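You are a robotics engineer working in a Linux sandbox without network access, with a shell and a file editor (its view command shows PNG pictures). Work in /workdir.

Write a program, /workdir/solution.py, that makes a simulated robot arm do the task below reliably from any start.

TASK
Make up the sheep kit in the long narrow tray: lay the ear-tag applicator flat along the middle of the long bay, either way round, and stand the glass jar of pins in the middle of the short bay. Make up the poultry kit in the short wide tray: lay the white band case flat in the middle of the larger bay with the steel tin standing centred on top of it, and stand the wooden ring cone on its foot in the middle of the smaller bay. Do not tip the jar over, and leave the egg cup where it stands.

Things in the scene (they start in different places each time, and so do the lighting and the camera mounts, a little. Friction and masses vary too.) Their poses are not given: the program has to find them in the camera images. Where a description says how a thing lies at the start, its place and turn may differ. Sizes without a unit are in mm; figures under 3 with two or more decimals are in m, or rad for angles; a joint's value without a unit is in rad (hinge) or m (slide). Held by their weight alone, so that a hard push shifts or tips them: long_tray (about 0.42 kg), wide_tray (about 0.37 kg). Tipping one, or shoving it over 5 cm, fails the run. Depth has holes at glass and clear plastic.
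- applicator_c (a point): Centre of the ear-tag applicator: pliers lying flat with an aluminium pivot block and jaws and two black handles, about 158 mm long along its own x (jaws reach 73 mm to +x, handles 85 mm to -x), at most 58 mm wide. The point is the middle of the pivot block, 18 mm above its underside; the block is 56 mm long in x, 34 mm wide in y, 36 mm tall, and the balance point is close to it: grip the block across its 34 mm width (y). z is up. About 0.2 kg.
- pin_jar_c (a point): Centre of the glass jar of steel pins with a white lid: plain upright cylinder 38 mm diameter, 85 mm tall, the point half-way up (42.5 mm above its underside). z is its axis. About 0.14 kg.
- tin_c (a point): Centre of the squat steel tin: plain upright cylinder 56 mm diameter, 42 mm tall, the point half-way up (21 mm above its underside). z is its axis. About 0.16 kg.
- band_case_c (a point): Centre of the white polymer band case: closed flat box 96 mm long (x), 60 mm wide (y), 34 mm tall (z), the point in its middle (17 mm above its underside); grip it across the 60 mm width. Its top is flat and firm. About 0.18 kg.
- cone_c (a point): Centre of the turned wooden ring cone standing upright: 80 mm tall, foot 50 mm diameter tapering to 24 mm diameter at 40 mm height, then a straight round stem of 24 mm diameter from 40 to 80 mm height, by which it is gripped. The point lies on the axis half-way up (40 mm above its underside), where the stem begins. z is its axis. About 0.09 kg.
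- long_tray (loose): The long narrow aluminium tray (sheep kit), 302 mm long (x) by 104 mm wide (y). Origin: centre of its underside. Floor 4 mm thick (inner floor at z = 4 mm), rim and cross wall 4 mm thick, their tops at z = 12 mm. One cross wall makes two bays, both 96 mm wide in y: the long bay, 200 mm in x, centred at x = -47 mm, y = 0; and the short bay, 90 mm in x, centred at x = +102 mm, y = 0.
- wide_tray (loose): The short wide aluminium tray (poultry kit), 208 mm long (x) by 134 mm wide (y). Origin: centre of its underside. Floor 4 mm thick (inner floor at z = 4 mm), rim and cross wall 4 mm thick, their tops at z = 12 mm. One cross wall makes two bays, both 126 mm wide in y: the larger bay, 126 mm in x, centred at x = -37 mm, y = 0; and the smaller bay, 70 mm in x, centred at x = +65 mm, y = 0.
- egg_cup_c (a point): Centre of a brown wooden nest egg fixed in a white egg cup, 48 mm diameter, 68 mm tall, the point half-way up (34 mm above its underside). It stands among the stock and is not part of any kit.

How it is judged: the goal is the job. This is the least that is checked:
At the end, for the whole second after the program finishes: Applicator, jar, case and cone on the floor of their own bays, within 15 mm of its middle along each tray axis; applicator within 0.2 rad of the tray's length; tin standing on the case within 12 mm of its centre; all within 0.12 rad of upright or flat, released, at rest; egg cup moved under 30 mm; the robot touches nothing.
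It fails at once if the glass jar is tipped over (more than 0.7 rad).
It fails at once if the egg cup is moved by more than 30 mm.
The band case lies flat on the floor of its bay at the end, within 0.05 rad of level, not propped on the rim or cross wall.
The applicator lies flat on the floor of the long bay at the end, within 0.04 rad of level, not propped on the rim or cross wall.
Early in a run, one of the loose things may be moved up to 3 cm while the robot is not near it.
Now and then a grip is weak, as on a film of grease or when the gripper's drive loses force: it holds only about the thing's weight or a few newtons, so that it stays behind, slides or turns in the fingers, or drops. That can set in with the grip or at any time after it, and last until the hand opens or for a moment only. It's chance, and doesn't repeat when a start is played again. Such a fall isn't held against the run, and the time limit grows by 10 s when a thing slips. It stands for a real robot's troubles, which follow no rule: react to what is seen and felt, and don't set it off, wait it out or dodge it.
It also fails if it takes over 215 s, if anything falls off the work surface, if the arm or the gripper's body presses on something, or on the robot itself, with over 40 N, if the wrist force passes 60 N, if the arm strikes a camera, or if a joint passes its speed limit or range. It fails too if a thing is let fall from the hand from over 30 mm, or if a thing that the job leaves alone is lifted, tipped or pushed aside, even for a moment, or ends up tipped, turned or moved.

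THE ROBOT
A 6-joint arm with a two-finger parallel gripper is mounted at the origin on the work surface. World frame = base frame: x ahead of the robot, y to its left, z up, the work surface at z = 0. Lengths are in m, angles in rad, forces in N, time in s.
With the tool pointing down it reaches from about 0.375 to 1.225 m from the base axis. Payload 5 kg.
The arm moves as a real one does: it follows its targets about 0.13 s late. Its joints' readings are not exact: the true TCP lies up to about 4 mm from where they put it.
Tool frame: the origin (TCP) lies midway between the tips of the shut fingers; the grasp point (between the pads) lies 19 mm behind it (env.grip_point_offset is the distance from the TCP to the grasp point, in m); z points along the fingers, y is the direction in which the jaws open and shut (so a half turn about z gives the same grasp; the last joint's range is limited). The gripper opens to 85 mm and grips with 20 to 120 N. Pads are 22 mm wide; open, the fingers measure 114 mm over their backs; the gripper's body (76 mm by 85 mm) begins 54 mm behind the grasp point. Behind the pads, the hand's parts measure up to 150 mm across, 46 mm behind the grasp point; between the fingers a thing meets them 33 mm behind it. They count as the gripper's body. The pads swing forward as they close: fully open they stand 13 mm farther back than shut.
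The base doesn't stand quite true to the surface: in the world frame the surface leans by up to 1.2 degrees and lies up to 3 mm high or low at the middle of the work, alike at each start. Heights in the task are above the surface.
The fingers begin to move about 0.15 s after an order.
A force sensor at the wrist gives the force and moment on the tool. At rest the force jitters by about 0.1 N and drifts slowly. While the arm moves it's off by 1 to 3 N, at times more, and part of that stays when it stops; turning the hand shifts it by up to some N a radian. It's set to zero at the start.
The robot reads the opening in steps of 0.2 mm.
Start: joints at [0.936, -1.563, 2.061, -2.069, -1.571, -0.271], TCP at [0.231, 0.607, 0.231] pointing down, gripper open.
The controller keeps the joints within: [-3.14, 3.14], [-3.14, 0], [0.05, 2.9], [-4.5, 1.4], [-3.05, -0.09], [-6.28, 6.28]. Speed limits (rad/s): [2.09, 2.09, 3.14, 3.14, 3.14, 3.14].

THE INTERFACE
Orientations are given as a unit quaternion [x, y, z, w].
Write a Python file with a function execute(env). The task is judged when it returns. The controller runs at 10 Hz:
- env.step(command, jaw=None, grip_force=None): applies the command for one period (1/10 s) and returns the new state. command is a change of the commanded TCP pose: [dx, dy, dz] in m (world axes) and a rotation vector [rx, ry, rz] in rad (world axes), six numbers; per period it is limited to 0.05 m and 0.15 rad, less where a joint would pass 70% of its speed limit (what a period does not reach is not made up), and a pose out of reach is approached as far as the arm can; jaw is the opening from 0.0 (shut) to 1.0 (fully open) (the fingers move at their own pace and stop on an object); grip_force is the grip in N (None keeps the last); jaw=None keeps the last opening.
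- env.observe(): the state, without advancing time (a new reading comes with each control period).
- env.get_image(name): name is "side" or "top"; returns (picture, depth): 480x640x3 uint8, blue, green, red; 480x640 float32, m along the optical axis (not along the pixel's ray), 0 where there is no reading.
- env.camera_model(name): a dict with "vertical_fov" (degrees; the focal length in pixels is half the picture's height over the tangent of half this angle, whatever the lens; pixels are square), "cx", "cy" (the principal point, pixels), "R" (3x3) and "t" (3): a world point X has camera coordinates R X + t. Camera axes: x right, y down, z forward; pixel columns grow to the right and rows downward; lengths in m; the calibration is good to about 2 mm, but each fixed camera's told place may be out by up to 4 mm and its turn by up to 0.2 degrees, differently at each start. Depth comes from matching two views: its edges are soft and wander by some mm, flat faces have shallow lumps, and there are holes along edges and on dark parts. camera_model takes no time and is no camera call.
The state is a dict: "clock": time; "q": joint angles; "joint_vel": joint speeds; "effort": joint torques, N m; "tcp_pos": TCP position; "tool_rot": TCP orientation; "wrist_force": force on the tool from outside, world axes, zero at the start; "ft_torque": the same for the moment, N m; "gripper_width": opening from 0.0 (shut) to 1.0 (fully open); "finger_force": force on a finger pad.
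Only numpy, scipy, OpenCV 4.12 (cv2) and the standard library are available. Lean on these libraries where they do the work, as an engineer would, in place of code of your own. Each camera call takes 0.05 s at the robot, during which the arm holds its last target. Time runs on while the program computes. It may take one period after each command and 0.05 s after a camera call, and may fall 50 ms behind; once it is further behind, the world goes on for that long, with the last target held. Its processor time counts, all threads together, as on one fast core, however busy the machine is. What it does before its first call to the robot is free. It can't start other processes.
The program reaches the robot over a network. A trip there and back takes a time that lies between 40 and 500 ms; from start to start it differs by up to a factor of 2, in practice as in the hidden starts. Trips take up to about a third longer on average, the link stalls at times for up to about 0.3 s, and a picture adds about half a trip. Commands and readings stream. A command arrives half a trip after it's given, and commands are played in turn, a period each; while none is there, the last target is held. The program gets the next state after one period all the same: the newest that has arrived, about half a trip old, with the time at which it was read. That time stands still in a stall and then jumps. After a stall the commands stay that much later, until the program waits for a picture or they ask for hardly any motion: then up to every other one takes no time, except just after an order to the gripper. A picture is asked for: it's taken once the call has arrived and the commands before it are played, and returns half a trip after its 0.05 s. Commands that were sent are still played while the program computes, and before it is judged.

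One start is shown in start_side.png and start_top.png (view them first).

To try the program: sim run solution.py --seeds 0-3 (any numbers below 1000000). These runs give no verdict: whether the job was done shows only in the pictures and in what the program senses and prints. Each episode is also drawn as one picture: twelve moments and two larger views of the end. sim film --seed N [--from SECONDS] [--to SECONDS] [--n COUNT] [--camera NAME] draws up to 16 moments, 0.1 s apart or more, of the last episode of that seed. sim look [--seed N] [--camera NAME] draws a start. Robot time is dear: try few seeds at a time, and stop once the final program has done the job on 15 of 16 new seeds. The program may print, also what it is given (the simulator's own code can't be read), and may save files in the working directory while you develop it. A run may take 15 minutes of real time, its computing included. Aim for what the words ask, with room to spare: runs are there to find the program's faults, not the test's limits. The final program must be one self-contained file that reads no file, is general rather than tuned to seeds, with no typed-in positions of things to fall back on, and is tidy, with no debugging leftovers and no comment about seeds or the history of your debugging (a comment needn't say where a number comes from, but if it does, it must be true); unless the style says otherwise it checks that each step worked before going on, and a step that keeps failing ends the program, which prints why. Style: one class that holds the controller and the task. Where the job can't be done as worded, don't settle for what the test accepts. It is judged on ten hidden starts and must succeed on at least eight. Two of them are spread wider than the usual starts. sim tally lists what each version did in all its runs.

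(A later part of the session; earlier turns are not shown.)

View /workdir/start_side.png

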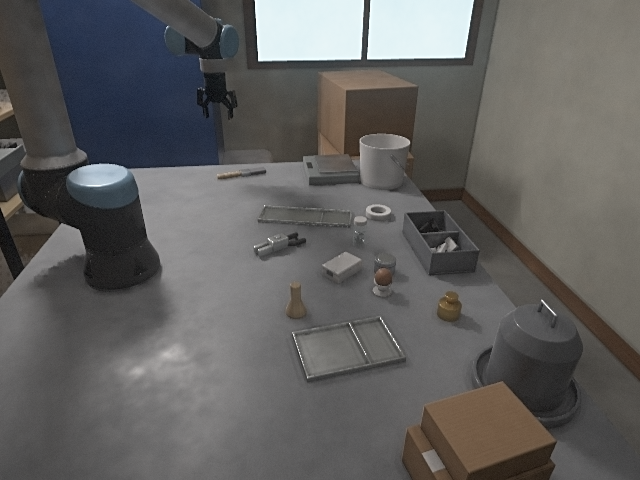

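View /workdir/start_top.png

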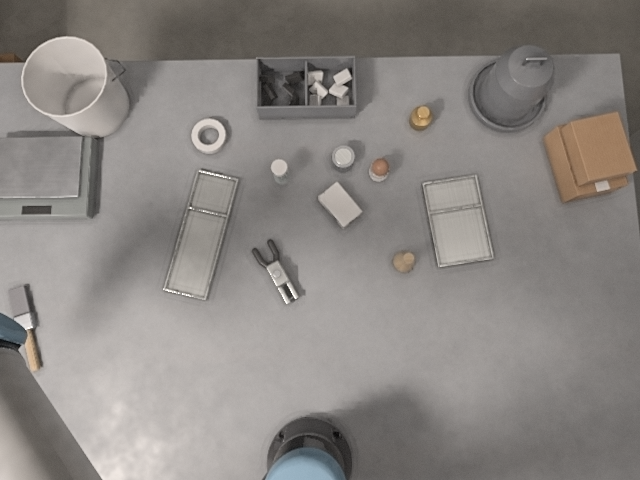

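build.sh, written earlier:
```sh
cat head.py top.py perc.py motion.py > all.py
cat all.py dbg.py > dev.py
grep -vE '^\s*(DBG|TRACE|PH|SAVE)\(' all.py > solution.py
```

```bash
cd /workdir && cat head.py top.py perc.py
```

```bash
cd /workdir && cat motion.py
```

```bash
cd /workdir && cat dbg.py rp.py z.py tp.py txt.py build.sh; ls logs | tail -20
```

```text
"""Make up the sheep kit and the poultry kit.

The program looks with the arm parked aside, moves one thing, and looks again, until the
pictures show everything in its place. Things are recognised by their height and colour in
the top camera and then located by fitting their outlines to the picture's edges.

All geometry is in the table frame (z = 0 on the work surface), in m and rad. A pose is
[x, y, z, yaw]: of a thing's underside, or of the TCP with the tool square to the table.
"""
from functools import partial
from types import SimpleNamespace as Record

import cv2
import numpy as np
from scipy import ndimage
from scipy.spatial.transform import Rotation

MM = 1e-3
DT = 0.1


def turn(angle):
    """Plane rotation matrix."""
    c, s = np.cos(angle), np.sin(angle)
    return np.array([[c, -s], [s, c]])


def wrap(angle, period=2 * np.pi):
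    return (angle + period / 2) % period - period / 2


def circle(radius, count=32):
    angle = np.linspace(0, 2 * np.pi, count, endpoint=False)
    return radius * MM * np.c_[np.cos(angle), np.sin(angle)]


def rectangle(x0, x1, y0, y1):
    return MM * np.array([[x0, y0], [x1, y0], [x1, y1], [x0, y1]], float)


def lathe(*profile):
    """Horizontal slices (z, polygon) of a round body with a (z, radius) profile in mm."""
    z, radius = np.array(profile, float).T
    return [(h * MM, circle(np.interp(h, z, radius))) for h in np.linspace(0, z[-1], 17)]


def prism(polygon, top):
    return [(h * MM, polygon) for h in np.linspace(0, top, 6)]


def contour(polygon, z, closed=True):
    """Points [x, y, z, normal x, normal y] along a polygon at height z mm."""
    rows = []
    for a, b in zip(polygon if closed else polygon[:-1], np.roll(polygon, -1, axis=0)):
        length = np.linalg.norm(b - a)
        count = max(1, round(length / (5 * MM)))
        for share in (np.arange(count) + 0.5) / count:
            rows.append([*(a + share * (b - a)), z * MM, (b - a)[1] / length, (a - b)[0] / length])
    return np.array(rows)


BLOCK = rectangle(-28, 28, -17, 17)
JAW = rectangle(30, 73, 6, 15.5)
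HANDLE = MM * np.array([[-28, 17], [-42, 26.5], [-80, 28.5], [-84, 21.5], [-80, 14.5], [-46, 13], [-28, 5]])
MIRROR = np.array([1, -1])
HANDLE_EDGES = contour(HANDLE, 13, closed=False)
HANDLE_EDGES = np.vstack([HANDLE_EDGES, HANDLE_EDGES * [1, -1, 1, 1, -1]])
CASE = rectangle(-48, 48, -30, 30)

# slices: the solid; edges: the outline seen from above; period: turn after which it looks
# the same (0 if round); warmth: log(red / blue) against the table; width: across the grip;
# tips: height of the fingertips above its underside when gripped; carry: height of its
# underside on the way; discs: (x, radius) of circles that cover it in plan.
THINGS = {
    "tin": Record(
        slices=lathe((0, 28), (42, 28)),
        edges=np.vstack([contour(circle(28), 41), contour(circle(22), 42)]),
        height=42 * MM, period=0, warmth=0.0, discs=[(0, 28 * MM)],
        width=56 * MM, tips=20 * MM, carry=32 * MM, shifts=[0]),
    "jar": Record(
        slices=lathe((0, 19), (85, 19)), edges=contour(circle(19), 85),
        height=85 * MM, period=0, warmth=0.0, discs=[(0, 19 * MM)],
        width=38 * MM, tips=63 * MM, carry=32 * MM, shifts=[0]),
    "egg cup": Record(
        slices=lathe((0, 24), (10, 20), (48, 20), (58, 16), (64, 11), (68, 3)),
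        edges=np.vstack([contour(circle(20), 48), contour(circle(24), 2)[::2]]),
        height=68 * MM, period=0, warmth=0.45, discs=[(0, 24 * MM)]),
    "cone": Record(
        slices=lathe((0, 25), (40, 12), (80, 12)),
        edges=np.vstack([contour(circle(12), 80), contour(circle(25), 1)]),
        height=80 * MM, period=0, warmth=0.36, discs=[(0, 25 * MM)],
        width=24 * MM, tips=58 * MM, carry=32 * MM, shifts=[0]),
    "case": Record(
        slices=prism(CASE, 34), edges=contour(CASE, 34),
        height=34 * MM, period=np.pi, warmth=0.0, discs=[(-24 * MM, 39 * MM), (24 * MM, 39 * MM)],
        width=60 * MM, tips=14 * MM, carry=45 * MM, shifts=[0, -8, 8, -16, 16, -24, 24]),
    "applicator": Record(
        slices=sorted(prism(BLOCK, 36) + prism(JAW, 24) + prism(JAW * MIRROR, 24)
                      + prism(HANDLE, 18) + prism(HANDLE * MIRROR, 18), key=lambda piece: piece[0]),
        edges=np.vstack([contour(rectangle(-27, 27, -16, 16), 36),
                         contour(JAW, 24), contour(JAW * MIRROR, 24), HANDLE_EDGES]),
        height=36 * MM, period=2 * np.pi, warmth=0.0,
        discs=[(-65 * MM, 36 * MM), (-10 * MM, 32 * MM), (48 * MM, 30 * MM)],
        width=34 * MM, tips=13 * MM, carry=70 * MM, shifts=[0, -7, 7, 14]),
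}

# Half length and half width to the middle of the rim, and x of the cross wall.
TRAYS = {"long tray": (149 * MM, 50 * MM, 55 * MM), "wide tray": (102 * MM, 65 * MM, 28 * MM)}
TRAY_FLOOR = 4 * MM
TRAY_RIM = 12 * MM
SQUARE = np.array([[-1, -1], [1, -1], [1, 1], [-1, 1]])


def tray_walls(half_x, half_y, wall):
    """Slices for the tops of a tray's rim and cross wall."""
    return ([(TRAY_RIM, SQUARE * [half_x, 2 * MM] + [0, y]) for y in (-half_y, half_y)]
            + [(TRAY_RIM, SQUARE * [2 * MM, half_y] + [x, 0]) for x in (-half_x, wall, half_x)])


SLICES = {name: thing.slices for name, thing in THINGS.items()}
SLICES.update({name: tray_walls(*size) for name, size in TRAYS.items()})

# Stages (step, steps to each side) of the search that fits an outline.
WIDE_SEARCH = ((1.8 * MM, 5), (1.2 * MM, 3), (0.4 * MM, 2))
NARROW_SEARCH = ((0.8 * MM, 2), (0.4 * MM, 1))

# Plan grid over the part of the table in front of the arm.
CELL = 3 * MM
GRID_ORIGIN = np.array([0.15, -0.72])
GRID_SHAPE = (300, 480)
GRID = GRID_ORIGIN + CELL * np.moveaxis(np.indices(GRID_SHAPE), 0, -1)
GRID_MIDDLE = GRID.mean(axis=(0, 1))

# Where each thing goes: tray and x of the bay's middle. The tin goes on the case.
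BAYS = {"applicator": ("long tray", -47 * MM), "jar": ("long tray", 102 * MM),
        "case": ("wide tray", -37 * MM), "cone": ("wide tray", 65 * MM)}
# The things with the most room to spare go first, while the camera offset is still unknown.
ORDER = ("applicator", "case", "tin", "cone", "jar")

FULL_OPENING = 85 * MM
GRIP_FORCE = 20.0
LIGHT_GRIP = 6.0
# How far past a thing's width the fingers are ordered. Ordered shut, they would wedge on top
# of a thing that slides out, because the pads swing forward as they close.
SQUEEZE = 4 * MM
PAD_STIFFNESS = 35 / MM  # finger force per ordered closing beyond contact
MAX_SLIDE = 26 * MM  # a thing that slides farther has left the fingers
HOVER = 0.14
MAX_TRIES = 6
TIME_LIMIT = 215.0
SLIP_ALLOWANCE = 10.0
EARLY = 30.0  # until then, expect that a thing far from the hand may still be moved
SLIPPED = "it slipped from the fingers"


class KitMaker:
    """Controller and task. A step that cannot be completed raises RuntimeError."""

    def __init__(self, env):
        self.env = env
        self.state = env.observe()
        self.cameras = {}
        self.poses = {}
        self.clutter = np.zeros(GRID_SHAPE, np.float32)
        self.pictures = {}
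        self.early = True
        self.done = []
        self.offset = np.zeros(4)  # from the top camera's plan positions to the robot's
        self.offset_variance = np.diag([4 * MM, 4 * MM, 0.006, 0.003]) ** 2
        self.tries = dict.fromkeys(ORDER, 0)
        self.sent = (np.array(self.state["tcp_pos"]), Rotation.from_quat(self.state["tool_rot"]))
        for name in ("top", "side"):
            self.set_up_camera(name, env.get_image(name)[1])
        plane = np.mean([camera.plane for camera in self.cameras.values()], axis=0)
        self.lean, self.origin = self.plane_frame(plane)
        heading = self.sent[1].apply([1, 0, 0])
        self.park = np.array([*self.tcp(), np.arctan2(heading[1], heading[0])])
        self.target = self.park.copy()

    # ---------------------------------------------------------------- cameras

    def depth_points(self, camera, depth):
        """The point seen at each pixel; NaN where there is no reading."""
        v, u = np.indices(depth.shape, dtype=np.float32)
        z = np.where(depth > 0, depth, np.nan)
        local = np.dstack([(u - camera.cx) / camera.f * z, (v - camera.cy) / camera.f * z, z])
        return (local - camera.t) @ camera.R

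    def set_up_camera(self, name, depth):
        """Fit the table in a depth picture and express that camera in the table frame."""
        model = self.env.camera_model(name)
        camera = Record(f=depth.shape[0] / 2 / np.tan(np.radians(model["vertical_fov"]) / 2),
                        cx=model["cx"], cy=model["cy"],
                        R=np.array(model["R"], float), t=np.array(model["t"], float))
        points = self.depth_points(camera, depth)[::2, ::2].reshape(-1, 3)
        points = points[(np.abs(points - [0.6, 0, 0]) < [0.3, 0.5, 0.03]).all(axis=1)]
        design = np.c_[points[:, :2], np.ones(len(points))]
        inliers = np.ones(len(points), bool)
        for limit in (10 * MM, 6 * MM, 4 * MM, 4 * MM, 4 * MM):
            camera.plane = np.linalg.lstsq(design[inliers], points[inliers, 2], rcond=None)[0]
            inliers = np.abs(points[:, 2] - design @ camera.plane) < limit
        lean, origin = self.plane_frame(camera.plane)
        camera.t = camera.t + camera.R @ origin
        camera.R = camera.R @ lean.as_matrix()
        self.cameras[name] = camera

    @staticmethod
    def plane_frame(plane):
        """Rotation and origin of the table frame, for the world plane z = a x + b y + c."""
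        return Rotation.from_rotvec([plane[1], -plane[0], 0]), np.array([0, 0, plane[2]])

    def project(self, xy, z, camera="top"):
        """Pixel (column, row) of the plan points xy at height z."""
        c = self.cameras[camera]
        local = xy @ c.R[:, :2].T + np.asarray(z)[..., None] * c.R[:, 2] + c.t
        return (local[..., :2] / local[..., 2:] * c.f + [c.cx, c.cy]).astype(np.float32)

    def plan_view(self, image, z):
        """A top camera image laid onto the plan grid, true for things at height z."""
        corners = np.float32([[0, 0], [100, 0], [100, 100], [0, 100]])
        pixels = self.project(GRID_ORIGIN + CELL * corners[:, ::-1], z)
        return cv2.warpPerspective(
            image.astype(np.float32), cv2.getPerspectiveTransform(corners, pixels),
            GRID_SHAPE[::-1], flags=cv2.INTER_LINEAR | cv2.WARP_INVERSE_MAP,
            borderMode=cv2.BORDER_REPLICATE)

    def make_view(self, picture, depth):
        """Heights, colour and edges of a top picture."""
        points = self.depth_points(self.cameras["top"], depth).astype(np.float32)
        valid = depth > 0
        raw = np.nan_to_num(points[..., 2])
        weight = cv2.GaussianBlur(valid.astype(np.float32), (0, 0), 1.0)
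        height = cv2.GaussianBlur(raw, (0, 0), 1.0) / np.maximum(weight, 1e-3)
        shade = np.log(picture.astype(np.float32) + 10)
        warmth = cv2.GaussianBlur(shade[..., 2] - shade[..., 0], (0, 0), 0.7)
        table = valid & (np.abs(height) < 4 * MM)
        warmth -= np.median(warmth[table][::7])
        redness = cv2.GaussianBlur(shade[..., 2] - shade[..., 1], (0, 0), 0.7)
        redness -= np.median(redness[table][::7])
        layers = np.dstack([cv2.GaussianBlur(shade[..., 1], (0, 0), 0.6), 1.5 * warmth])
        gradient = np.dstack([cv2.Sobel(layers, cv2.CV_32F, 1, 0, scale=1 / 8),
                              cv2.Sobel(layers, cv2.CV_32F, 0, 1, scale=1 / 8)])
        return Record(points=points, height=height, warmth=warmth, redness=redness, gradient=gradient,
                      brightness=shade[..., 1].copy(), unclaimed=weight > 0.5)

    def render(self, name, pose, camera="top"):
        """Height image of a thing at a pose, as a camera sees it or in "plan"; 0 around it."""
        image = np.zeros(GRID_SHAPE if camera == "plan" else (480, 640), np.float32)
        for z, polygon in SLICES[name]:
            xy = polygon @ turn(pose[3]).T + pose[:2]
            if camera == "plan":
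                pixels = (xy - GRID_ORIGIN)[:, ::-1] / CELL
            else:
                pixels = self.project(xy, pose[2] + z, camera)
            cv2.fillPoly(image, [np.int32(np.round(pixels * 16))], pose[2] + z + 1e-4, shift=4)
        return image

    # ------------------------------------------------------------- perception

    def trace(self, edges, poses):
        """Pixels and pixel-space normals of an outline, for each of the poses."""
        cos, sin = np.cos(poses[:, 3:]), np.sin(poses[:, 3:])
        x, y, z, nx, ny = edges.T
        xy = np.dstack([cos * x - sin * y, sin * x + cos * y]) + poses[:, None, :2]
        normals = np.dstack([cos * nx - sin * ny, sin * nx + cos * ny])
        normals = normals @ self.cameras["top"].R[:2, :2].T
        return self.project(xy, z + poses[:, 2:3]), normals.astype(np.float32)

    @staticmethod
    def edge_strength(view, pixels, normals):
        """Change of brightness or colour across an outline."""
        gradient = cv2.remap(view.gradient, pixels, None, cv2.INTER_LINEAR)
        across = gradient[..., :2] * normals[..., :1] + gradient[..., 2:] * normals[..., 1:]
        return np.hypot(across[..., 0], across[..., 1])

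    @staticmethod
    def dark_strength(view, pixels, normals):
        """Rise of brightness outwards, scaled down so that only black counts in full."""
        gradient = cv2.remap(view.gradient, pixels, None, cv2.INTER_LINEAR)
        return 0.05 * np.maximum(gradient[..., 0] * normals[..., 0] + gradient[..., 2] * normals[..., 1], 0)

    @staticmethod
    def ridge_strength(view, pixels, normals):
        """How much brighter a line is than both its flanks, as the top of a rim is."""
        left, middle, right = (cv2.remap(view.brightness, pixels + step * normals, None, cv2.INTER_LINEAR)
                               for step in (-1.7, 0, 1.7))
        return np.maximum(middle - np.maximum(left, right), 0)

    def outline_scores(self, view, edges, poses, measure):
        """How much of the outline shows in the picture, 0 to 1, for each of the poses."""
        strength = measure(view, *self.trace(edges, poses))
        return (strength / (strength + 0.08)).mean(axis=1)

    def fit_outline(self, view, edges, pose, turns, measure, stages=WIDE_SEARCH):
        """Search, coarse to fine, for the best pose near the given one; also its score."""
        for step, count in stages:
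            shifts = step * np.arange(-count, count + 1)
            yaws = shifts / np.abs(edges[:, 0]).max() if turns else [0]
            poses = pose + np.stack(np.meshgrid(shifts, shifts, [0], yaws), -1).reshape(-1, 4)
            scores = self.outline_scores(view, edges, poses, measure)
            pose = poses[scores.argmax()]
        return pose, scores.max()

    def find_tray(self, view, name):
        """Pose of a tray: the place where its rim and cross wall all show as straight edges."""
        half_x, half_y, wall = TRAYS[name]
        flat = (np.abs(view.height) < 22 * MM) | ~view.unclaimed
        clear = self.plan_view(cv2.erode(np.uint8(flat), np.ones((5, 5))), 8 * MM)
        brightness = self.plan_view(cv2.GaussianBlur(view.brightness, (0, 0), 0.6), 8 * MM)
        if name in self.poses:
            centre, reach = self.poses[name][:2], 0.22
            yaws = self.poses[name][3] + np.arange(-8, 9) * 0.04
        else:
            centre, reach, yaws = GRID_MIDDLE, 0.72, np.arange(0, np.pi, 0.04)
        size = 2 * round(reach / CELL) + 1
        a, b, w = (round(length / CELL) for length in (half_x, half_y, wall))
        candidates = []
        for yaw in yaws:
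            to_grid = np.c_[turn(yaw), (centre - GRID_ORIGIN) / CELL - turn(yaw).sum(1) * (size // 2)]
            image, mask = (cv2.warpAffine(layer, to_grid[::-1].copy(), (size, size),
                                          flags=cv2.INTER_LINEAR | cv2.WARP_INVERSE_MAP)
                           for layer in (brightness, clear))
            along, across = (np.abs(cv2.Sobel(image, cv2.CV_32F, *axis, scale=1 / 8))
                             for axis in ((1, 0), (0, 1)))
            ends = cv2.blur(np.clip(along - across, 0, 0.05) * mask, (3, 2 * b - 3))
            sides = cv2.blur(np.clip(across - along, 0, 0.05) * mask, (2 * a - 3, 3))
            ends, sides = cv2.sqrt(np.abs(ends)), cv2.sqrt(np.abs(sides))
            rows, cols = slice(b, size - b), slice(a, size - a)
            rim = ends[rows, :-2 * a] + ends[rows, 2 * a:] + sides[:-2 * b, cols] + sides[2 * b:, cols]
            for sign in (1, -1):
                score = rim + ends[rows, a + sign * w:size - a + sign * w]
                _, peak, _, (col, row) = cv2.minMaxLoc(score)
                xy = GRID_ORIGIN + CELL * (to_grid @ [col + a, row + b, 1])
                candidates.append((peak, *xy, 0, wrap(yaw + (sign < 0) * np.pi)))
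        ridge = np.vstack([contour(SQUARE * [half_x, half_y], 11),
                           contour(np.array([[wall, -half_y], [wall, half_y]]), 11, closed=False)])
        fits = [self.fit_outline(view, ridge, np.array(candidate[1:]), True, self.ridge_strength)
                for candidate in sorted(candidates)[-3:]]
        pose, fit = max(fits, key=lambda result: result[1])
        DBG(name, pose, round(fit,3), np.array(sorted(candidates)[-1]), [round(c[0],2) for c in sorted(candidates) if abs(wrap(c[4]-pose[3]))>.3 or np.hypot(c[1]-pose[0],c[2]-pose[1])>.03][-1:], np.round([f[1] for f in fits],2))
        return pose if fit > 0.3 else None

    def propose(self, view, name, base):
        """A few plan poses where the heights suggest the thing, standing at height base."""
        thing = THINGS[name]
        top = base + thing.height
        tinted = np.abs(view.warmth - thing.warmth) < 0.2
        sag = thing.height / 3 if thing.warmth else 0  # depth rounds off the narrow wooden tops
        error = np.abs(view.height - np.clip(view.height, top - sag, top))
        level = np.clip(1.7 - error / (12 * MM), 0, 1) * tinted
        high = view.height > top - 0.4 * thing.height
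        level, high, known = (self.plan_view(layer * view.unclaimed, top) for layer in (level, high, 1))
        level = level + 0.25 * (1 - known)
        face = thing.slices[-1][1] if name != "egg cup" else circle(12)
        found = []
        for yaw in np.arange(0, np.pi, np.pi / 20) if thing.period else [0]:
            inside = np.zeros((51, 51), np.uint8)
            cv2.fillPoly(inside, [np.int32(np.round(face @ turn(yaw).T / CELL + 25))[:, ::-1]], 1)
            distance = cv2.distanceTransform(1 - inside, cv2.DIST_L2, 3) * CELL
            ring = np.float32((distance > 5 * MM) & (distance < 14 * MM))
            inside = np.float32(cv2.erode(inside, np.ones((3, 3))))
            found.append(cv2.matchTemplate(level, inside / inside.sum(), cv2.TM_CCORR)
                         - cv2.matchTemplate(high, ring / ring.sum(), cv2.TM_CCORR))
        score, best_yaw = np.max(found, axis=0), np.argmax(found, axis=0) * np.pi / 20
        proposals = []
        for _ in range(3):
            cell = np.unravel_index(score.argmax(), score.shape)
            if score[cell] < 0.3:
                break
            proposals.append(np.array([*GRID[cell] + 25 * CELL, base, best_yaw[cell]]))
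            cv2.circle(score, (int(cell[1]), int(cell[0])), 14, -1, -1)
        return proposals

    def fit_handles(self, view, pose):
        """Pose of the applicator from its black handles; its metal parts can blend into a tray."""
        poses = pose + np.arange(-np.pi, np.pi, 0.04)[:, None] * [0, 0, 0, 1]
        inside = HANDLE_EDGES.copy()
        inside[:, :2] -= 6 * MM * inside[:, 3:]
        shade = cv2.remap(view.brightness, self.trace(inside, poses)[0], None, cv2.INTER_LINEAR)
        pose = poses[shade.mean(axis=1).argmin()]
        middle = HANDLE_EDGES[:, 0].mean()
        pose = pose + [*middle * turn(pose[3])[:, 0], 0, 0]
        pose, _ = self.fit_outline(view, HANDLE_EDGES - [middle, 0, 0, 0, 0], pose, True, self.dark_strength)
        return pose - [*middle * turn(pose[3])[:, 0], 0, 0]

    def misfit(self, view, name, pose):
        """Disagreement in height and colour between the picture and the thing at a pose."""
        thing = THINGS[name]
        model = self.render(name, pose)
        x, y, w, h = cv2.boundingRect(np.uint8(model > 0))
        window = np.s_[max(y - 8, 0):y + h + 8, max(x - 8, 0):x + w + 8]
        ground = self.render("case", self.poses["case"])[window] if pose[2] > TRAY_FLOOR else pose[2]
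        model, height, usable = model[window], view.height[window], view.unclaimed[window]
        distance = cv2.distanceTransform(np.uint8(model == 0), cv2.DIST_L2, 3)
        inside, ring = (model > 0) & usable, (distance > 3) & (distance < 6) & usable
        upper = inside & (model > pose[2] + 0.7 * thing.height)
        core = inside & (cv2.erode(model, np.ones((3, 3))) > 0)
        if min(upper.sum(), core.sum(), ring.sum()) < 15:
            return np.inf
        expected = cv2.GaussianBlur(np.maximum(model, ground), (0, 0), 2.0)[core]
        shape = min(  # edges in the depth wander by a pixel or two
            np.minimum(np.abs(np.roll(height, (i, j), (0, 1))[core] - expected) / (20 * MM), 1).mean()
            for i in range(-2, 3) for j in range(-2, 3))
        crowding = (height[ring] > pose[2] + 0.5 * thing.height).mean()
        coloured = upper if name == "egg cup" else core
        colour = 2 * np.abs(view.warmth[window][coloured] - thing.warmth).mean()
        peak = np.percentile(height[upper], 90) - pose[2]
        shape += max(0, thing.height - peak - 13 * MM) / (25 * MM)
        hue = np.median((view.redness - view.warmth / 2)[window][upper])
        DBG('      ', name, pose, np.round([shape, crowding, colour, hue], 3))
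        return shape + crowding + colour + 8 * max(0, -hue - 0.04)

    def obstacles(self, without=None):
        """Plan map of the heights of everything but one thing."""
        return np.max([self.clutter] + [self.render(name, pose, "plan")
                                        for name, pose in self.poses.items() if name != without], axis=0)

    @staticmethod
    def sample(coarse, xy):
        """Values of a half-resolution plan map at the points xy."""
        cells = np.clip(np.round((xy - GRID_ORIGIN) / (2 * CELL)), 0, np.array(coarse.shape) - 1)
        return coarse[cells[..., 0].astype(int), cells[..., 1].astype(int)]

    def support(self, xy):
        """Height of what a thing at xy stands on: a tray's floor or the table."""
        for name, (half_x, half_y, _) in TRAYS.items():
            tray = self.poses[name]
            if (np.abs((xy - tray[:2]) @ turn(tray[3])) < [half_x, half_y]).all():
                return TRAY_FLOOR
        return 0.0

    def visible_edges(self, name, pose):
        """A thing's outline, with the part of its foot that faces the top camera."""
        thing, camera = THINGS[name], self.cameras["top"]
        if name not in ("case", "tin"):
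            return thing.edges
        foot = contour(thing.slices[0][1], 1)
        to_camera = ((-camera.R.T @ camera.t)[:2] - pose[:2]) @ turn(pose[3])
        return np.vstack([thing.edges, foot[foot[:, 3:] @ to_camera > 0.1]])

    def find_thing(self, view, name):
        """Pose of a thing standing or lying the right way up, or None."""
        thing, expected = THINGS[name], self.poses.get(name)
        proposals = self.propose(view, name, 0.0)
        for pose in proposals:
            pose[2] = self.support(pose[:2])
        if expected is not None:
            proposals.append(expected)
        if name == "applicator":
            proposals = [self.fit_handles(view, pose) for pose in proposals]
        if name == "tin" and "case" in self.poses:
            case = self.poses["case"]
            proposals += [pose for pose in self.propose(view, name, case[2] + THINGS["case"].height)
                          if np.linalg.norm(pose[:2] - case[:2]) < 60 * MM]
        occupied = self.obstacles(name) if expected is not None else None
        best, best_cost = None, 0.55
        for pose in proposals:
            if self.misfit(view, name, pose) > 1.2:
                continue
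            pose, fit = self.fit_outline(
                view, self.visible_edges(name, pose), pose, thing.period > 0, self.edge_strength,
                NARROW_SEARCH if name == "applicator" else WIDE_SEARCH)
            cost = self.misfit(view, name, pose) - 0.5 * fit
            if expected is not None and np.linalg.norm(pose[:2] - expected[:2]) < 40 * MM:
                cost -= 0.2
            elif expected is not None and self.sample(occupied[::2, ::2], pose[:2]) > pose[2] + 20 * MM:
                cost += 0.3
            DBG('   ', name, pose, 'fit', round(fit,2), 'cost', round(cost,2))
            if cost < best_cost:
                best, best_cost = pose, cost
        return best

    def find_covered_case(self, view):
        """With the tin on it little of the case shows: move its pose only on clear evidence."""
        known = self.poses["case"]
        edges = self.visible_edges("case", known)
        hidden = np.float32(cv2.dilate(self.render("tin", self.poses["tin"]), np.ones((5, 5))) > 0)
        edges = edges[cv2.remap(hidden, self.trace(edges, known[None])[0], None, cv2.INTER_NEAREST)[0] == 0]
        pose, fit = self.fit_outline(view, edges, known, True, self.edge_strength)
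        unmoved = self.outline_scores(view, edges, known[None], self.edge_strength)[0]
        DBG('   ', 'case', pose, 'covered', (pose - known) * 1000, fit, round(unmoved - fit, 2))
        return pose if fit > unmoved + 0.15 else known

    def interpret(self, picture, depth):
        """Update the poses and the clutter map from a top picture; return what is missing."""
        view = self.make_view(picture, depth)
        for name in TRAYS:
            pose = self.find_tray(view, name)
            if pose is None:
                return [name]
            self.poses[name] = pose
        missing = []
        for name in THINGS:
            covered = name == "case" and "tin" not in missing and self.poses["tin"][2] > TRAY_FLOOR
            pose = self.find_covered_case(view) if covered else self.find_thing(view, name)
            if pose is None:
                if name in ORDER:  # an egg cup that is not recognised counts as clutter
                    missing.append(name)
                continue
            self.poses[name] = pose
            view.unclaimed &= cv2.dilate(self.render(name, pose), np.ones((7, 7))) == 0
        if missing:
            return missing
        keep = view.unclaimed & (view.height > 16 * MM) & (view.height < 0.3)
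        keep = (cv2.morphologyEx(np.uint8(keep), cv2.MORPH_OPEN, np.ones((3, 3))) > 0) & (depth > 0)
        xy, height = view.points[keep][:, :2], view.height[keep]
        cells = np.round((xy - GRID_ORIGIN) / CELL).astype(int)
        keep = ((cells >= 0) & (cells < GRID_SHAPE)).all(axis=1)
        keep &= np.linalg.norm(xy - self.park[:2], axis=1) > 0.15
        self.clutter = np.zeros(GRID_SHAPE, np.float32)
        np.maximum.at(self.clutter, tuple(cells[keep].T), height[keep])
        return []
```

```text

    def look(self):
        """Locate everything from the parked position."""
        for _ in range(4):
            self.pictures = {camera: self.env.get_image(camera) for camera in ("side", "top")}
            missing = self.interpret(*self.pictures["top"])
            self.state = self.env.observe()
            self.early = self.state["clock"] < EARLY
            SAVE(self, *self.pictures['top'], missing)
            if not missing:
                return
        raise RuntimeError(f"cannot see the {' or the '.join(missing)} the right way up")

    @staticmethod
    def detail(picture):
        """A picture's fine detail, much the same in light and in shadow."""
        shade = np.log(cv2.cvtColor(picture, cv2.COLOR_BGR2GRAY).astype(np.float32) + 10)
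        return cv2.GaussianBlur(shade, (0, 0), 0.8) - cv2.GaussianBlur(shade, (0, 0), 2.5)

    def moved(self, names, camera):
        """Which of these has moved since the last look, if any, going by what the arm does not hide."""
        picture, depth = self.env.get_image(camera)
        CHECK(self, camera, picture, depth, names)
        reach = 16
        before, now = (np.pad(self.detail(image), reach) for image in (self.pictures[camera][0], picture))
        heights = self.depth_points(self.cameras[camera], depth)[..., 2]
        holes = cv2.morphologyEx(np.uint8((depth == 0) & (self.pictures[camera][1] > 0)),
                                 cv2.MORPH_OPEN, np.ones((3, 3))) > 0
        for name in names:
            model = self.render(name, self.poses[name], camera)
            mask = np.pad(np.float32(cv2.dilate(model, np.ones((5, 5))) > 0), reach)
            x, y, w, h = cv2.boundingRect(np.uint8(mask))
            if w == 0:
                continue
            hidden = cv2.dilate(np.uint8(holes | (heights > model.max() + 15 * MM)), np.ones((9, 9)))
            area = np.s_[y - reach:y + h + reach, x - reach:x + w + reach]
            clear = np.pad(np.float32(hidden == 0), reach)[area]
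            image, mask = now[area] * clear, mask[y:y + h, x:x + w]
            template = before[y:y + h, x:x + w] * mask
            product, image_power, template_power = (
                cv2.matchTemplate(*pair, cv2.TM_CCORR)
                for pair in ((image, template), (image ** 2, mask), (clear, template ** 2)))
            shown = template_power / np.sum(template ** 2)
            match = product / np.sqrt(np.maximum(image_power * template_power, 1e-9)) * (shown > 0.25)
            DBG('  side', camera, name, *np.round([match[reach, reach], match.max(), shown[reach, reach]], 2))
            if shown[reach, reach] > 0.25 and match.max() > max(0.65, match[reach, reach] + 0.15):
                return name
        return None

    # ----------------------------------------------------------------- motion

    @staticmethod
    def offset_terms(pose):
        """Effect at a place of the camera-to-robot offset: shift x, shift y, scale and turn."""
        x, y = pose[:2] - GRID_MIDDLE
        return np.array([[1, 0, x, -y], [0, 1, y, x]])

    def tcp(self):
        """TCP position by the robot's reading."""
        position = self.lean.inv().apply(self.state["tcp_pos"] - self.origin)
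        return position - [*self.offset_terms(position) @ self.offset, 0]

    def force(self):
        return np.array(self.state["wrist_force"])

    def opening(self):
        return self.state["gripper_width"] * FULL_OPENING

    def command(self, pose, opening=None):
        """Send one period's target."""
        position = self.origin + self.lean.apply(pose[:3] + [*self.offset_terms(pose) @ self.offset, 0])
        rotation = self.lean * Rotation.from_euler("xz", [np.pi, pose[3]])
        change = np.r_[position - self.sent[0], (rotation * self.sent[1].inv()).as_rotvec()]
        jaw = None if opening is None else min(opening / FULL_OPENING, 1.0)
        self.state = self.env.step(change, jaw=jaw, grip_force=GRIP_FORCE)
        self.sent, self.target = (position, rotation), np.array(pose)
        TRACE(self)

    def follow(self, waypoints, speed, stop=None):
        """Pass smoothly through the waypoints; False if stop() cut the move short."""
        path = np.vstack([self.target, waypoints])
        legs = np.diff(path, axis=0)
        durations = np.maximum(np.linalg.norm(legs[:, :3], axis=1) / speed, np.abs(legs[:, 3]) / 1.0)
        times = np.r_[0, np.cumsum(durations + 1e-9)]
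        ramp = 5 if speed > 0.15 else 3
        ticks = DT * np.arange(2 - ramp, np.ceil(times[-1] / DT) + ramp)
        samples = np.array([np.convolve(np.interp(ticks, times, column), np.ones(ramp) / ramp, "valid")
                            for column in path.T]).T
        for pose in samples:
            self.command(pose)
            if stop and stop():
                return False
        return True

    def settle(self, stop=None):
        """Wait until the readings show the arm at its target; False if stop() came first."""
        for _ in range(30):
            self.command(self.target)
            if stop and stop():
                return False
            error = np.linalg.norm(self.tcp() - self.target[:3])
            if error < 1.5 * MM and np.abs(self.state["joint_vel"]).max() < 0.02:
                return True
        DBG('SETTLE FAIL', self.tcp() - self.target[:3])
        if error > 5 * MM:
            raise RuntimeError(f"the arm stays {error / MM:.0f} mm from its target")
        return True

    def at_height(self, z):
        return np.array([*self.target[:2], z, self.target[3]])

    def travel(self, goal):
        """Move the empty hand to a pose, rising first and swinging round the base above everything."""
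        start = self.target.copy()
        share = np.linspace(0, 1, 25)
        radius, bearing = (np.interp(share, [0, 1], [f(start), f(goal)]) for f in
                           (lambda p: np.hypot(p[0], p[1]), lambda p: np.arctan2(p[1], p[0])))
        path = start + share[:, None] * (goal - start)
        path[:, :2] = radius[:, None] * np.c_[np.cos(bearing), np.sin(bearing)]
        below = self.sample(self.spread(self.obstacles(), 90 * MM), path[:, :2])
        floor = np.maximum(HOVER, ndimage.maximum_filter1d(below, 5) + 30 * MM)
        path[:, 2] = np.maximum(path[:, 2], floor)
        if start[2] < path[0, 2] - MM:
            self.follow([path[0]], 0.15)
        self.follow([*path, goal], min(0.46, radius.min()))

    def move_fingers(self, opening):
        """Order an opening and wait until the fingers have moved and stopped."""
        start, history = self.opening(), []
        self.command(self.target, opening)
        for _ in range(35):
            self.command(self.target)
            if not history or self.state["clock"] > history[-1][0]:
                history.append((self.state["clock"], self.opening()))
            recent = [width for _, width in history[-3:]]
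            if abs(recent[-1] - opening) < MM:
                return
            if len(recent) == 3 and np.ptp(recent) < 0.5 * MM and abs(recent[-1] - start) > 2 * MM:
                return

    def ease_grip(self):
        """Back the fingers off to a light grip; False if the force does not come down.

        Under the full grip nothing yields, and a thing that has slid down in the fingers would
        meet the tray with a great force. Under a light one it slides back up.
        """
        order = self.opening() + 0.28 * MM
        for _ in range(5):
            force = self.state["finger_force"]
            DBG('  ease', round(order / MM, 2), round(force, 1))
            if force < LIGHT_GRIP + 3.5:
                return True
            self.command(self.target, order)
            for _ in range(20):
                before = self.state
                self.command(self.target)
                now = self.state["finger_force"]
                fresh = self.state["clock"] > before["clock"]
                if fresh and now < force - 1.5 and abs(now - before["finger_force"]) < 0.5:
                    break
            order += (now - LIGHT_GRIP) / PAD_STIFFNESS
        return False

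    def lower(self, z, speed, limit):
        """Go straight down to height z; stop, and return True, if something pushes back first."""
        rest = self.force()[2]

        def pushed():
            return self.force()[2] - rest > limit

        if self.follow([self.at_height(z)], speed, pushed) and self.settle(pushed):
            return False
        self.command(self.at_height(self.tcp()[2]))
        return True

    # --------------------------------------------------------------- planning

    @staticmethod
    def spread(heights, radius):
        """Greatest height within a radius of each place, on a grid half as fine."""
        coarse = cv2.dilate(heights, np.ones((3, 3)))[::2, ::2].copy()
        size = 2 * round(radius / (2 * CELL)) + 1
        return cv2.dilate(coarse, cv2.getStructuringElement(cv2.MORPH_ELLIPSE, (size, size)))

    @staticmethod
    def tip_setback(opening):
        """How far the fingertips stand behind the TCP."""
        return 13 * MM * (opening / FULL_OPENING) ** 3

    def hand_room(self, heights, pose, opening):
        """Least plan distance from the hand at a pose to anything that reaches up to it."""
        row, col = np.round((pose[:2] - GRID_ORIGIN) / CELL).astype(int)
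        window = np.s_[max(row - 40, 0):row + 41, max(col - 40, 0):col + 41]
        above_tips = heights[window] + 4 * MM - pose[2] - self.tip_setback(opening)
        near = (above_tips > 0) & (heights[window] > 0)
        x, y = np.abs((GRID[window][near] - pose[:2]) @ turn(pose[3])).T
        rise = above_tips[near] / MM
        half_span = np.interp(rise, [26, 46, 65], [opening / 2 + 15 * MM, opening / 2 + 33 * MM,
                                                   max(opening / 2 + 33 * MM, 68 * MM)])
        half_depth = np.interp(rise, [26, 46], [12 * MM, 20 * MM])
        fingers = np.hypot(np.maximum(x - half_depth, 0), np.maximum(y - half_span, 0))
        body = np.hypot(np.maximum(x - 38 * MM, 0), np.maximum(y - 43 * MM, 0))[rise > 60]
        return min(fingers.min(initial=1.0), body.min(initial=1.0))

    def plan_move(self, name, goal):
        """Choose the hand's poses for picking and placing that leave it the most room."""
        thing, pose, heights = THINGS[name], self.poses[name], self.obstacles(name)
        lift = thing.tips - self.tip_setback(thing.width)
        release = min(thing.width + 18 * MM, FULL_OPENING)
        half_turns = np.pi * np.arange(-2, 3)
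        yaws = pose[3] + half_turns if thing.period else np.arange(-6, 13) * np.pi / 12
        yaws = [yaw for yaw in yaws if abs(yaw - self.park[3] / 2) < 0.6 * np.pi]

        def hand(where, yaw, shift):
            return np.array([*where[:2] + turn(yaw)[:, 0] * shift, where[2] + lift, yaw])

        options = []
        for yaw in yaws:
            for shift in MM * np.array(thing.shifts):
                for gap in MM * np.array([20, 16, 12, 9, 7]):
                    opening = min(thing.width + 2 * gap, FULL_OPENING)
                    pick = hand(pose, yaw, shift)
                    room = min(self.hand_room(heights, pick, opening), (opening - thing.width) / 2)
                    merit = (min(room, 12 * MM) + 0.1 * room - 0.2 * abs(shift)
                             - 0.2 * MM * abs(yaw - self.park[3] / 2))
                    options.append((merit, room, pick, opening, shift))
        _, room, pick, opening, shift = max(options, key=lambda option: option[0])
        turns = [wrap(goal[3] - pose[3])] if thing.period else np.arange(-6, 7) * np.pi / 12
        place = max((hand(goal, pick[3] + angle, shift) for angle in turns),
                    key=lambda p: min(self.hand_room(heights, p, release), 20 * MM) - MM * abs(p[3] - pick[3]))
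        underneath = max(self.sample(self.spread(heights, radius), goal[:2] + x * turn(goal[3])[:, 0])
                         for x, radius in thing.discs)
        if underneath > goal[2] + 20 * MM:  # its place is taken, so anything else goes first
            room = min(room, MM)
        return Record(name=name, start=pose, goal=goal, pick=pick, place=place, opening=opening,
                      release=release, lift=lift, shift=shift, room=room, heights=heights)

    def plan_route(self, move):
        """Hand poses from above the pick to above the place.

        The thing is carried low and round its neighbours rather than over them, so that it
        has little way to fall and nothing to fall on.
        """
        thing = THINGS[move.name]
        start, end = move.pick[:2], move.place[:2]
        vias = np.stack(np.meshgrid(*[np.arange(-0.3, 0.31, 0.03)] * 2), -1).reshape(-1, 2) + (start + end) / 2
        first, second = (np.linalg.norm(vias - point, axis=1)[:, None] + 1e-6 for point in (start, end))
        share = np.linspace(0, 1, 70)
        length = first + second
        xy = (start + np.minimum(share * length / first, 1)[..., None] * (vias - start)[:, None]
              + np.maximum((share * length - first) / second, 0)[..., None] * (end - vias)[:, None])
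        swing = share * (move.place[3] - move.pick[3])
        heading = move.start[3] + swing if thing.period else move.pick[3] + swing
        centre = xy - move.shift * np.c_[np.cos(move.pick[3] + swing), np.sin(move.pick[3] + swing)]
        parts = [(centre + x * np.c_[np.cos(heading), np.sin(heading)], radius, 0) for x, radius in thing.discs]
        low = thing.carry
        if np.linalg.norm(end - start) < 30 * MM:  # only a correction
            low = min(low, move.goal[2] + MAX_SLIDE + 2 * MM)
        parts += [(xy, thing.width / 2 + 18 * MM, thing.tips), (xy, 70 * MM, thing.tips + 30 * MM)]

        def height_needed(margin):
            needs = [self.sample(self.spread(move.heights, radius + margin), where) + 15 * MM - underside
                     for where, radius, underside in parts]
            return np.maximum(np.max(needs, axis=0), low)

        needed = height_needed(40 * MM if self.early else 12 * MM)
        reach = np.linalg.norm(xy, axis=2)
        excess = needed + height_needed(45 * MM) / 2 - 1.5 * low
        cost = length[:, 0] * (1 + 150 * excess + 500 * np.maximum(0.42 - reach, 0)
                               + 500 * np.maximum(xy[..., 0] - max(start[0], end[0]) - 0.08, 0)).mean(axis=1)
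        best = cost.argmin()
        apart = np.abs(share[:, None] - share) * length[best]
        z = (needed[best] - np.maximum(apart - 15 * MM, 0)).max(axis=1)
        return np.c_[xy[best], z + move.lift, move.pick[3] + swing]

    # ------------------------------------------------------------------- task

    def goal(self, name):
        """The pose in which a thing belongs, turned as little as possible from its present one."""
        pose = self.poses[name]
        if name == "tin":
            return np.array([*self.poses["case"][:2], self.poses["case"][2] + THINGS["case"].height, 0])
        tray, x = self.poses[BAYS[name][0]], BAYS[name][1]
        yaw = pose[3] + wrap(tray[3] - pose[3], np.pi) if THINGS[name].period else 0
        xy = tray[:2] + x * turn(tray[3])[:, 0]
        if name == "applicator":  # its handles are longer than its jaws
            xy = xy + 3 * MM * turn(yaw)[:, 0]
        return np.array([*xy, TRAY_FLOOR, yaw])

    def in_place(self, name):
        """Once a thing has been accepted, it takes a little more to reject it."""
        error = self.poses[name] - self.goal(name)
        distance, angle = (9.5 * MM, 0.12) if name in self.done else (7 * MM, 0.08)
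        return np.linalg.norm(error[:3]) < distance and abs(error[3]) < angle

    def lost(self, name):
        """Have the fingers closed all the way to their order, with nothing between them?"""
        return self.opening() < THINGS[name].width - SQUEEZE + 0.6 * MM

    def grip_is_firm(self):
        return self.state["finger_force"] > 0.6 * GRIP_FORCE

    def grip(self, move):
        """Close on the thing, afresh if the grip feels weak; if it will not do, let go again."""
        for _ in range(3):
            self.move_fingers(THINGS[move.name].width - SQUEEZE)
            square = abs(self.opening() - THINGS[move.name].width) < 2.5 * MM
            if square and self.grip_is_firm():
                return True
            DBG('  bad grip', self.opening(), self.state['finger_force'])
            self.move_fingers(move.opening)
            if not square:
                break
        return False

    def set_down(self, move, pose):
        """Lower the held thing with the hand to a pose and let go; False if it was lost first."""
        lost = partial(self.lost, move.name)
        if not (self.follow([pose + [0, 0, MAX_SLIDE, 0]], 0.06, lost) and self.settle(lost)):
            return False
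        PH(self, 'ease')
        if not self.ease_grip():
            raise RuntimeError(f"the grip on the {move.name} could not be eased")
        PH(self, 'lower')
        self.lower(pose[2], 0.025, 25.0)
        DBG('  down', round((self.target[2] - pose[2]) / MM, 1), 'width', round(self.opening() / MM, 1), self.force().round(1), round(self.state['finger_force'], 1))
        PH(self, 'open')
        self.move_fingers(move.release)
        if self.opening() < move.release - 4 * MM:
            raise RuntimeError(f"the fingers did not open to release the {move.name}")
        return True

    def pick_and_place(self, move):
        """Carry out a move. Returns None if it went as planned, otherwise what went wrong."""
        name, route = move.name, self.plan_route(move)
        DBG('move', name, 'pick', move.pick, 'place', move.place, 'open', move.opening, 'room', round(move.room,4), 'z', route[[0,-1],2]-move.lift, round(route[:,2].max()-move.lift,3))
        self.command(self.target, move.opening)
        self.travel(np.array([*move.pick[:2], HOVER, move.pick[3]]))
        self.settle()
        self.follow([self.at_height(move.start[2] + THINGS[name].height + 20 * MM)], 0.15)
        if self.early:
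            culprit = self.moved(self.poses, "top") or self.moved(self.poses, "side")
        else:
            culprit = self.moved([name], "side")
        if culprit:
            return f"the {culprit} has moved"
        self.settle()
        PH(self, 'descend')
        if self.lower(move.pick[2], 0.04, 8.0):
            return "the fingers met something on the way down"
        PH(self, 'close')
        if not self.grip(move):
            return "no good grip"
        lost = partial(self.lost, name)
        PH(self, 'lift')
        if not (self.follow(route[:1], 0.08, lost) and self.settle(lost)):
            return SLIPPED
        if not self.grip_is_firm():
            self.set_down(move, move.pick)
            return "the grip went weak"
        PH(self, 'carry')
        speed = 0.15 if name == "jar" else 0.22
        if not self.follow(route, speed, lost):
            return SLIPPED
        if self.early and name in BAYS:
            if not self.follow([move.place + [0, 0, MAX_SLIDE, 0]], 0.06, lost):
                return SLIPPED
            if any(self.moved(BAYS[name][:1], camera) for camera in self.cameras):
                if self.follow(route[::-1], speed, lost) and self.set_down(move, move.pick):
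                    return "its tray has moved"
                return SLIPPED
        if not self.set_down(move, move.place):
            return SLIPPED
        self.poses[name] = move.goal
        return None

    def learn_offset(self, move):
        """Refine the camera-to-robot offset from where a thing ended up (a Kalman update).

        An error in the offset shifts the place; along the pads it also shifts the grip.
        """
        miss = self.poses[move.name][:2] - move.goal[:2]
        along_pads = np.outer(turn(move.place[3])[:, 0], turn(move.pick[3])[:, 0])
        effect = along_pads @ self.offset_terms(move.pick) - self.offset_terms(move.place)
        spread = effect @ self.offset_variance @ effect.T + (2 * MM) ** 2 * np.eye(2)
        if miss @ np.linalg.solve(spread, miss) < 16:
            gain = self.offset_variance @ effect.T @ np.linalg.inv(spread)
            self.offset += gain @ miss
            self.offset_variance -= gain @ effect @ self.offset_variance
        DBG('  miss', miss / MM, 'yaw', wrap(self.poses[move.name][3] - move.goal[3]), 'offset', self.offset / MM)

    def next_move(self):
        """The first outstanding move with room for the hand, or None when all is in place."""
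        self.done = [name for name in ORDER if self.in_place(name)]
        todo = [name for name in ORDER if name not in self.done]
        if "case" in todo and "tin" in todo:
            todo.remove("tin")
        moves = []
        for name in todo:
            moves.append(self.plan_move(name, self.goal(name)))
            if moves[-1].room > 10 * MM:
                break
        return max(moves, key=lambda move: move.room, default=None)

    def run(self):
        deadline = TIME_LIMIT
        self.look()
        while move := self.next_move():
            if self.tries[move.name] == MAX_TRIES:
                raise RuntimeError(f"the {move.name} is not in place after {MAX_TRIES} tries")
            if move.room < MM:
                raise RuntimeError(f"there is no room for the fingers beside the {move.name}")
            if self.state["clock"] > deadline - 20:
                raise RuntimeError(f"no time is left to move the {move.name}")
            self.tries[move.name] += 1
            trouble = self.pick_and_place(move)
            if trouble:
                print(f"{move.name}: {trouble}; looking again")
            if trouble == SLIPPED:
                deadline += SLIP_ALLOWANCE
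            self.travel(self.park)
            self.look()
            if not trouble:
                self.learn_offset(move)
        print("Both kits are made up.")


def execute(env):
    try:
        KitMaker(env).run()
    except RuntimeError as reason:
        print(f"Stopped: {reason}.")
```

```text

import pickle, time, os
np.set_printoptions(precision=4, suppress=True, linewidth=200)
PRESS = 0.004
LOG = dict(trace=[], looks=[], ph=[], txt=[])
def DBG(*a):
    s=' '.join(map(str,a)); LOG['txt'].append(s)
    if not s.startswith(('    ','long','wide','  side','  ease')): print(s)
def TRACE(k):
    s=k.state; LOG['trace'].append([s['clock'],*k.target,*k.tcp(),*s['wrist_force'],k.opening(),s['finger_force'],*s['ft_torque']])
def PH(k,n): LOG['ph'].append((len(LOG['trace']),n))
def SAVE(k,p,d,m):
    print('t=%.1f look'%k.state['clock'],m or '', *['MOVED %s %s'%(n,((k.poses[n]-LOG['looks'][-1][3][n])*1000).round(1)) for n in k.poses if LOG['looks'] and n in LOG['looks'][-1][3] and .003<np.linalg.norm((k.poses[n]-LOG['looks'][-1][3][n])[:2])<.06])
    LOG['looks'].append((p,d,k.pictures['side'][0],dict(k.poses))); LOG['cams']={n:vars(c) for n,c in k.cameras.items()}
def CHECK(*a): pass
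_ex=execute
def execute(env):
    try: _ex(env)
    finally:
        n='/workdir/logs/%d.pkl'%(time.time()*100%1e8); print(n); pickle.dump(LOG,open(n,'wb'))
# replay the looks of logs through the current perception
import tp,sys,pickle,cv2,numpy as np
from tp import *
cv2.setNumThreads(1)
def replay(f,show=None,verbose=False):
    L=pickle.load(open(f,'rb')); k=K(); k.cameras={n:Record(**c) for n,c in L['cams'].items()}; k.poses={}; k.clutter=np.zeros(GRID_SHAPE,"f4"); k.park=np.array([.23,.6,.23,1.2])
    for i,(p,d,s,old) in enumerate(L['looks']):
        out=[]; tp.DBG=lambda *a:out.append(a)
        if i and old["tin"][2]>.01 and k.poses["tin"][2]<.01: k.poses["tin"]=old["tin"]
        m=k.interpret(p,d)
        if verbose and i==show:
            for a in out: print(*a)
        line=[]
        for n in THINGS:
            c=sorted([(a[-1],a[2]) for a in out if a[0]=='   ' and a[1]==n],key=lambda x:x[0])
            if c:
                o=[x[0] for x in c if np.linalg.norm(x[1][:2]-c[0][1][:2])>.02 or abs(wrap(x[1][3]-c[0][1][3],THINGS[n].period or 1))>.5]
                line.append('%s %5.2f/%4.2f'%(n[:3],c[0][0],o[0] if o else 9))
        tr=[a[2] for a in out if a[0] in TRAYS]
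        diff={n:((k.poses[n]-old[n])*1000).round(1)[[0,1,3]].tolist() for n in k.poses if n in old and np.abs(k.poses[n]-old[n])[:2].max()>.002}
        print(f[-12:-4],i,m,' | '.join(line),*tr,diff or '')
        if i==show: cv2.imwrite('m.png',draw(k,p)[250:1150,200:1700])
if __name__=='__main__':
    if sys.argv[1]=='all':
        for f in sys.argv[2:]: replay(f)
    else: replay(sys.argv[1],int(sys.argv[2]),True)
# zoomed crops: z.py log:look:name ...   (raw | logged fit | fit by current code)
import tp,sys,pickle,cv2,numpy as np
from tp import *
tp.DBG=lambda *a:0
T=[]
for a in sys.argv[1:]:
    f,i,n=a.split(':'); L=pickle.load(open('logs/%s.pkl'%f,'rb')); p,d,s,old=L['looks'][int(i)][:4]
    k=K(); k.cameras={n:Record(**c) for n,c in L['cams'].items()}; k.poses=dict(old); k.clutter=np.zeros(GRID_SHAPE,"f4"); k.park=np.array([.23,.6,.23,1.2])
    k.interpret(p,d); print(a,((k.poses[n]-old[n])*1000).round(1))
    u,v=k.project(old[n][:2],.03).astype(int); S=5
    T.append(np.hstack([x[(v-44)*S:(v+44)*S,(u-40)*S:(u+40)*S] for x in (cv2.resize(p,None,fx=S,fy=S,interpolation=cv2.INTER_CUBIC),draw(k,p,S))]))
T+=[T[0]*0]*(len(T)%2)
cv2.imwrite('m.png',np.vstack([np.hstack(T[i:i+2]) for i in range(0,len(T),2)]))
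import sys,time
from lib import load
src=open('head.py').read()+'\nclass K:\n'+open('perc.py').read()
V='-v' in sys.argv
import numpy as np
np.set_printoptions(precision=4,suppress=True,linewidth=200)
def DBG(*a):
    if V or not a[0].startswith('      '): print(*a)
exec(src)
class E:
    def __init__(s,d): s.d=d
    def camera_model(s,n): return s.d['m'+n]
def mk(d):
    k=K(); k.env=E(d); k.cameras={}; k.poses={}; k.clutter=np.zeros(GRID_SHAPE,"f4"); k.park=np.array([.23,.6,.23,1.2])
    for c in ('top','side'): k.set_up_camera(c,d[c][0][1])
    return k
def draw(k,im,S=3):
    im=cv2.resize(im,None,fx=S,fy=S,interpolation=cv2.INTER_CUBIC)
    for n,p in k.poses.items():
        if n in THINGS: e=THINGS[n].edges
        else:
            a,b,w=TRAYS[n]; e=np.vstack([contour(rectangle(-1,1,-1,1)/MM*[a,b],12),contour(np.array([[w,-b],[w,b]]),12,False)])
        for u,v in k.project(e[:,:2]@turn(p[3]).T+p[:2],e[:,2]+p[2]): cv2.circle(im,(int((u+.5)*S),int((v+.5)*S)),1,(0,0,255),-1)
    return im
if __name__=='__main__':
    cv2.setNumThreads(1); ims=[]
    for i,d in enumerate(load()):
        print('=====',i); k=mk(d); t=time.time(); print(k.interpret(*d['top'][0]),time.time()-t)
        ims.append(draw(k,d['top'][0][0])[330:1080,300:1600])
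        p=dict(k.poses); D0=DBG; DBG=lambda *a:0; t=time.time(); k.interpret(*d['top'][1]); DBG=D0
        print('rep',time.time()-t,{n:(np.round((k.poses[n]-p[n])*1000,1)[[0,1,3]]).tolist() for n in p})
    for j in range(0,len(ims),2): cv2.imwrite(f'o{j//2}.png',np.vstack(ims[j:j+2]))
import pickle,sys
for f in sys.argv[2:]:
    print(f); print('\n'.join(t for t in pickle.load(open(f,'rb'))['txt'] if t.startswith(tuple(sys.argv[1].split(',')))))
cat head.py top.py perc.py motion.py > all.py
cat all.py dbg.py > dev.py
grep -vE '^\s*(DBG|TRACE|PH|SAVE|CHECK)\(' all.py > solution.py
22583592.pkl
22592299.pkl
22595637.pkl
22599680.pkl
```

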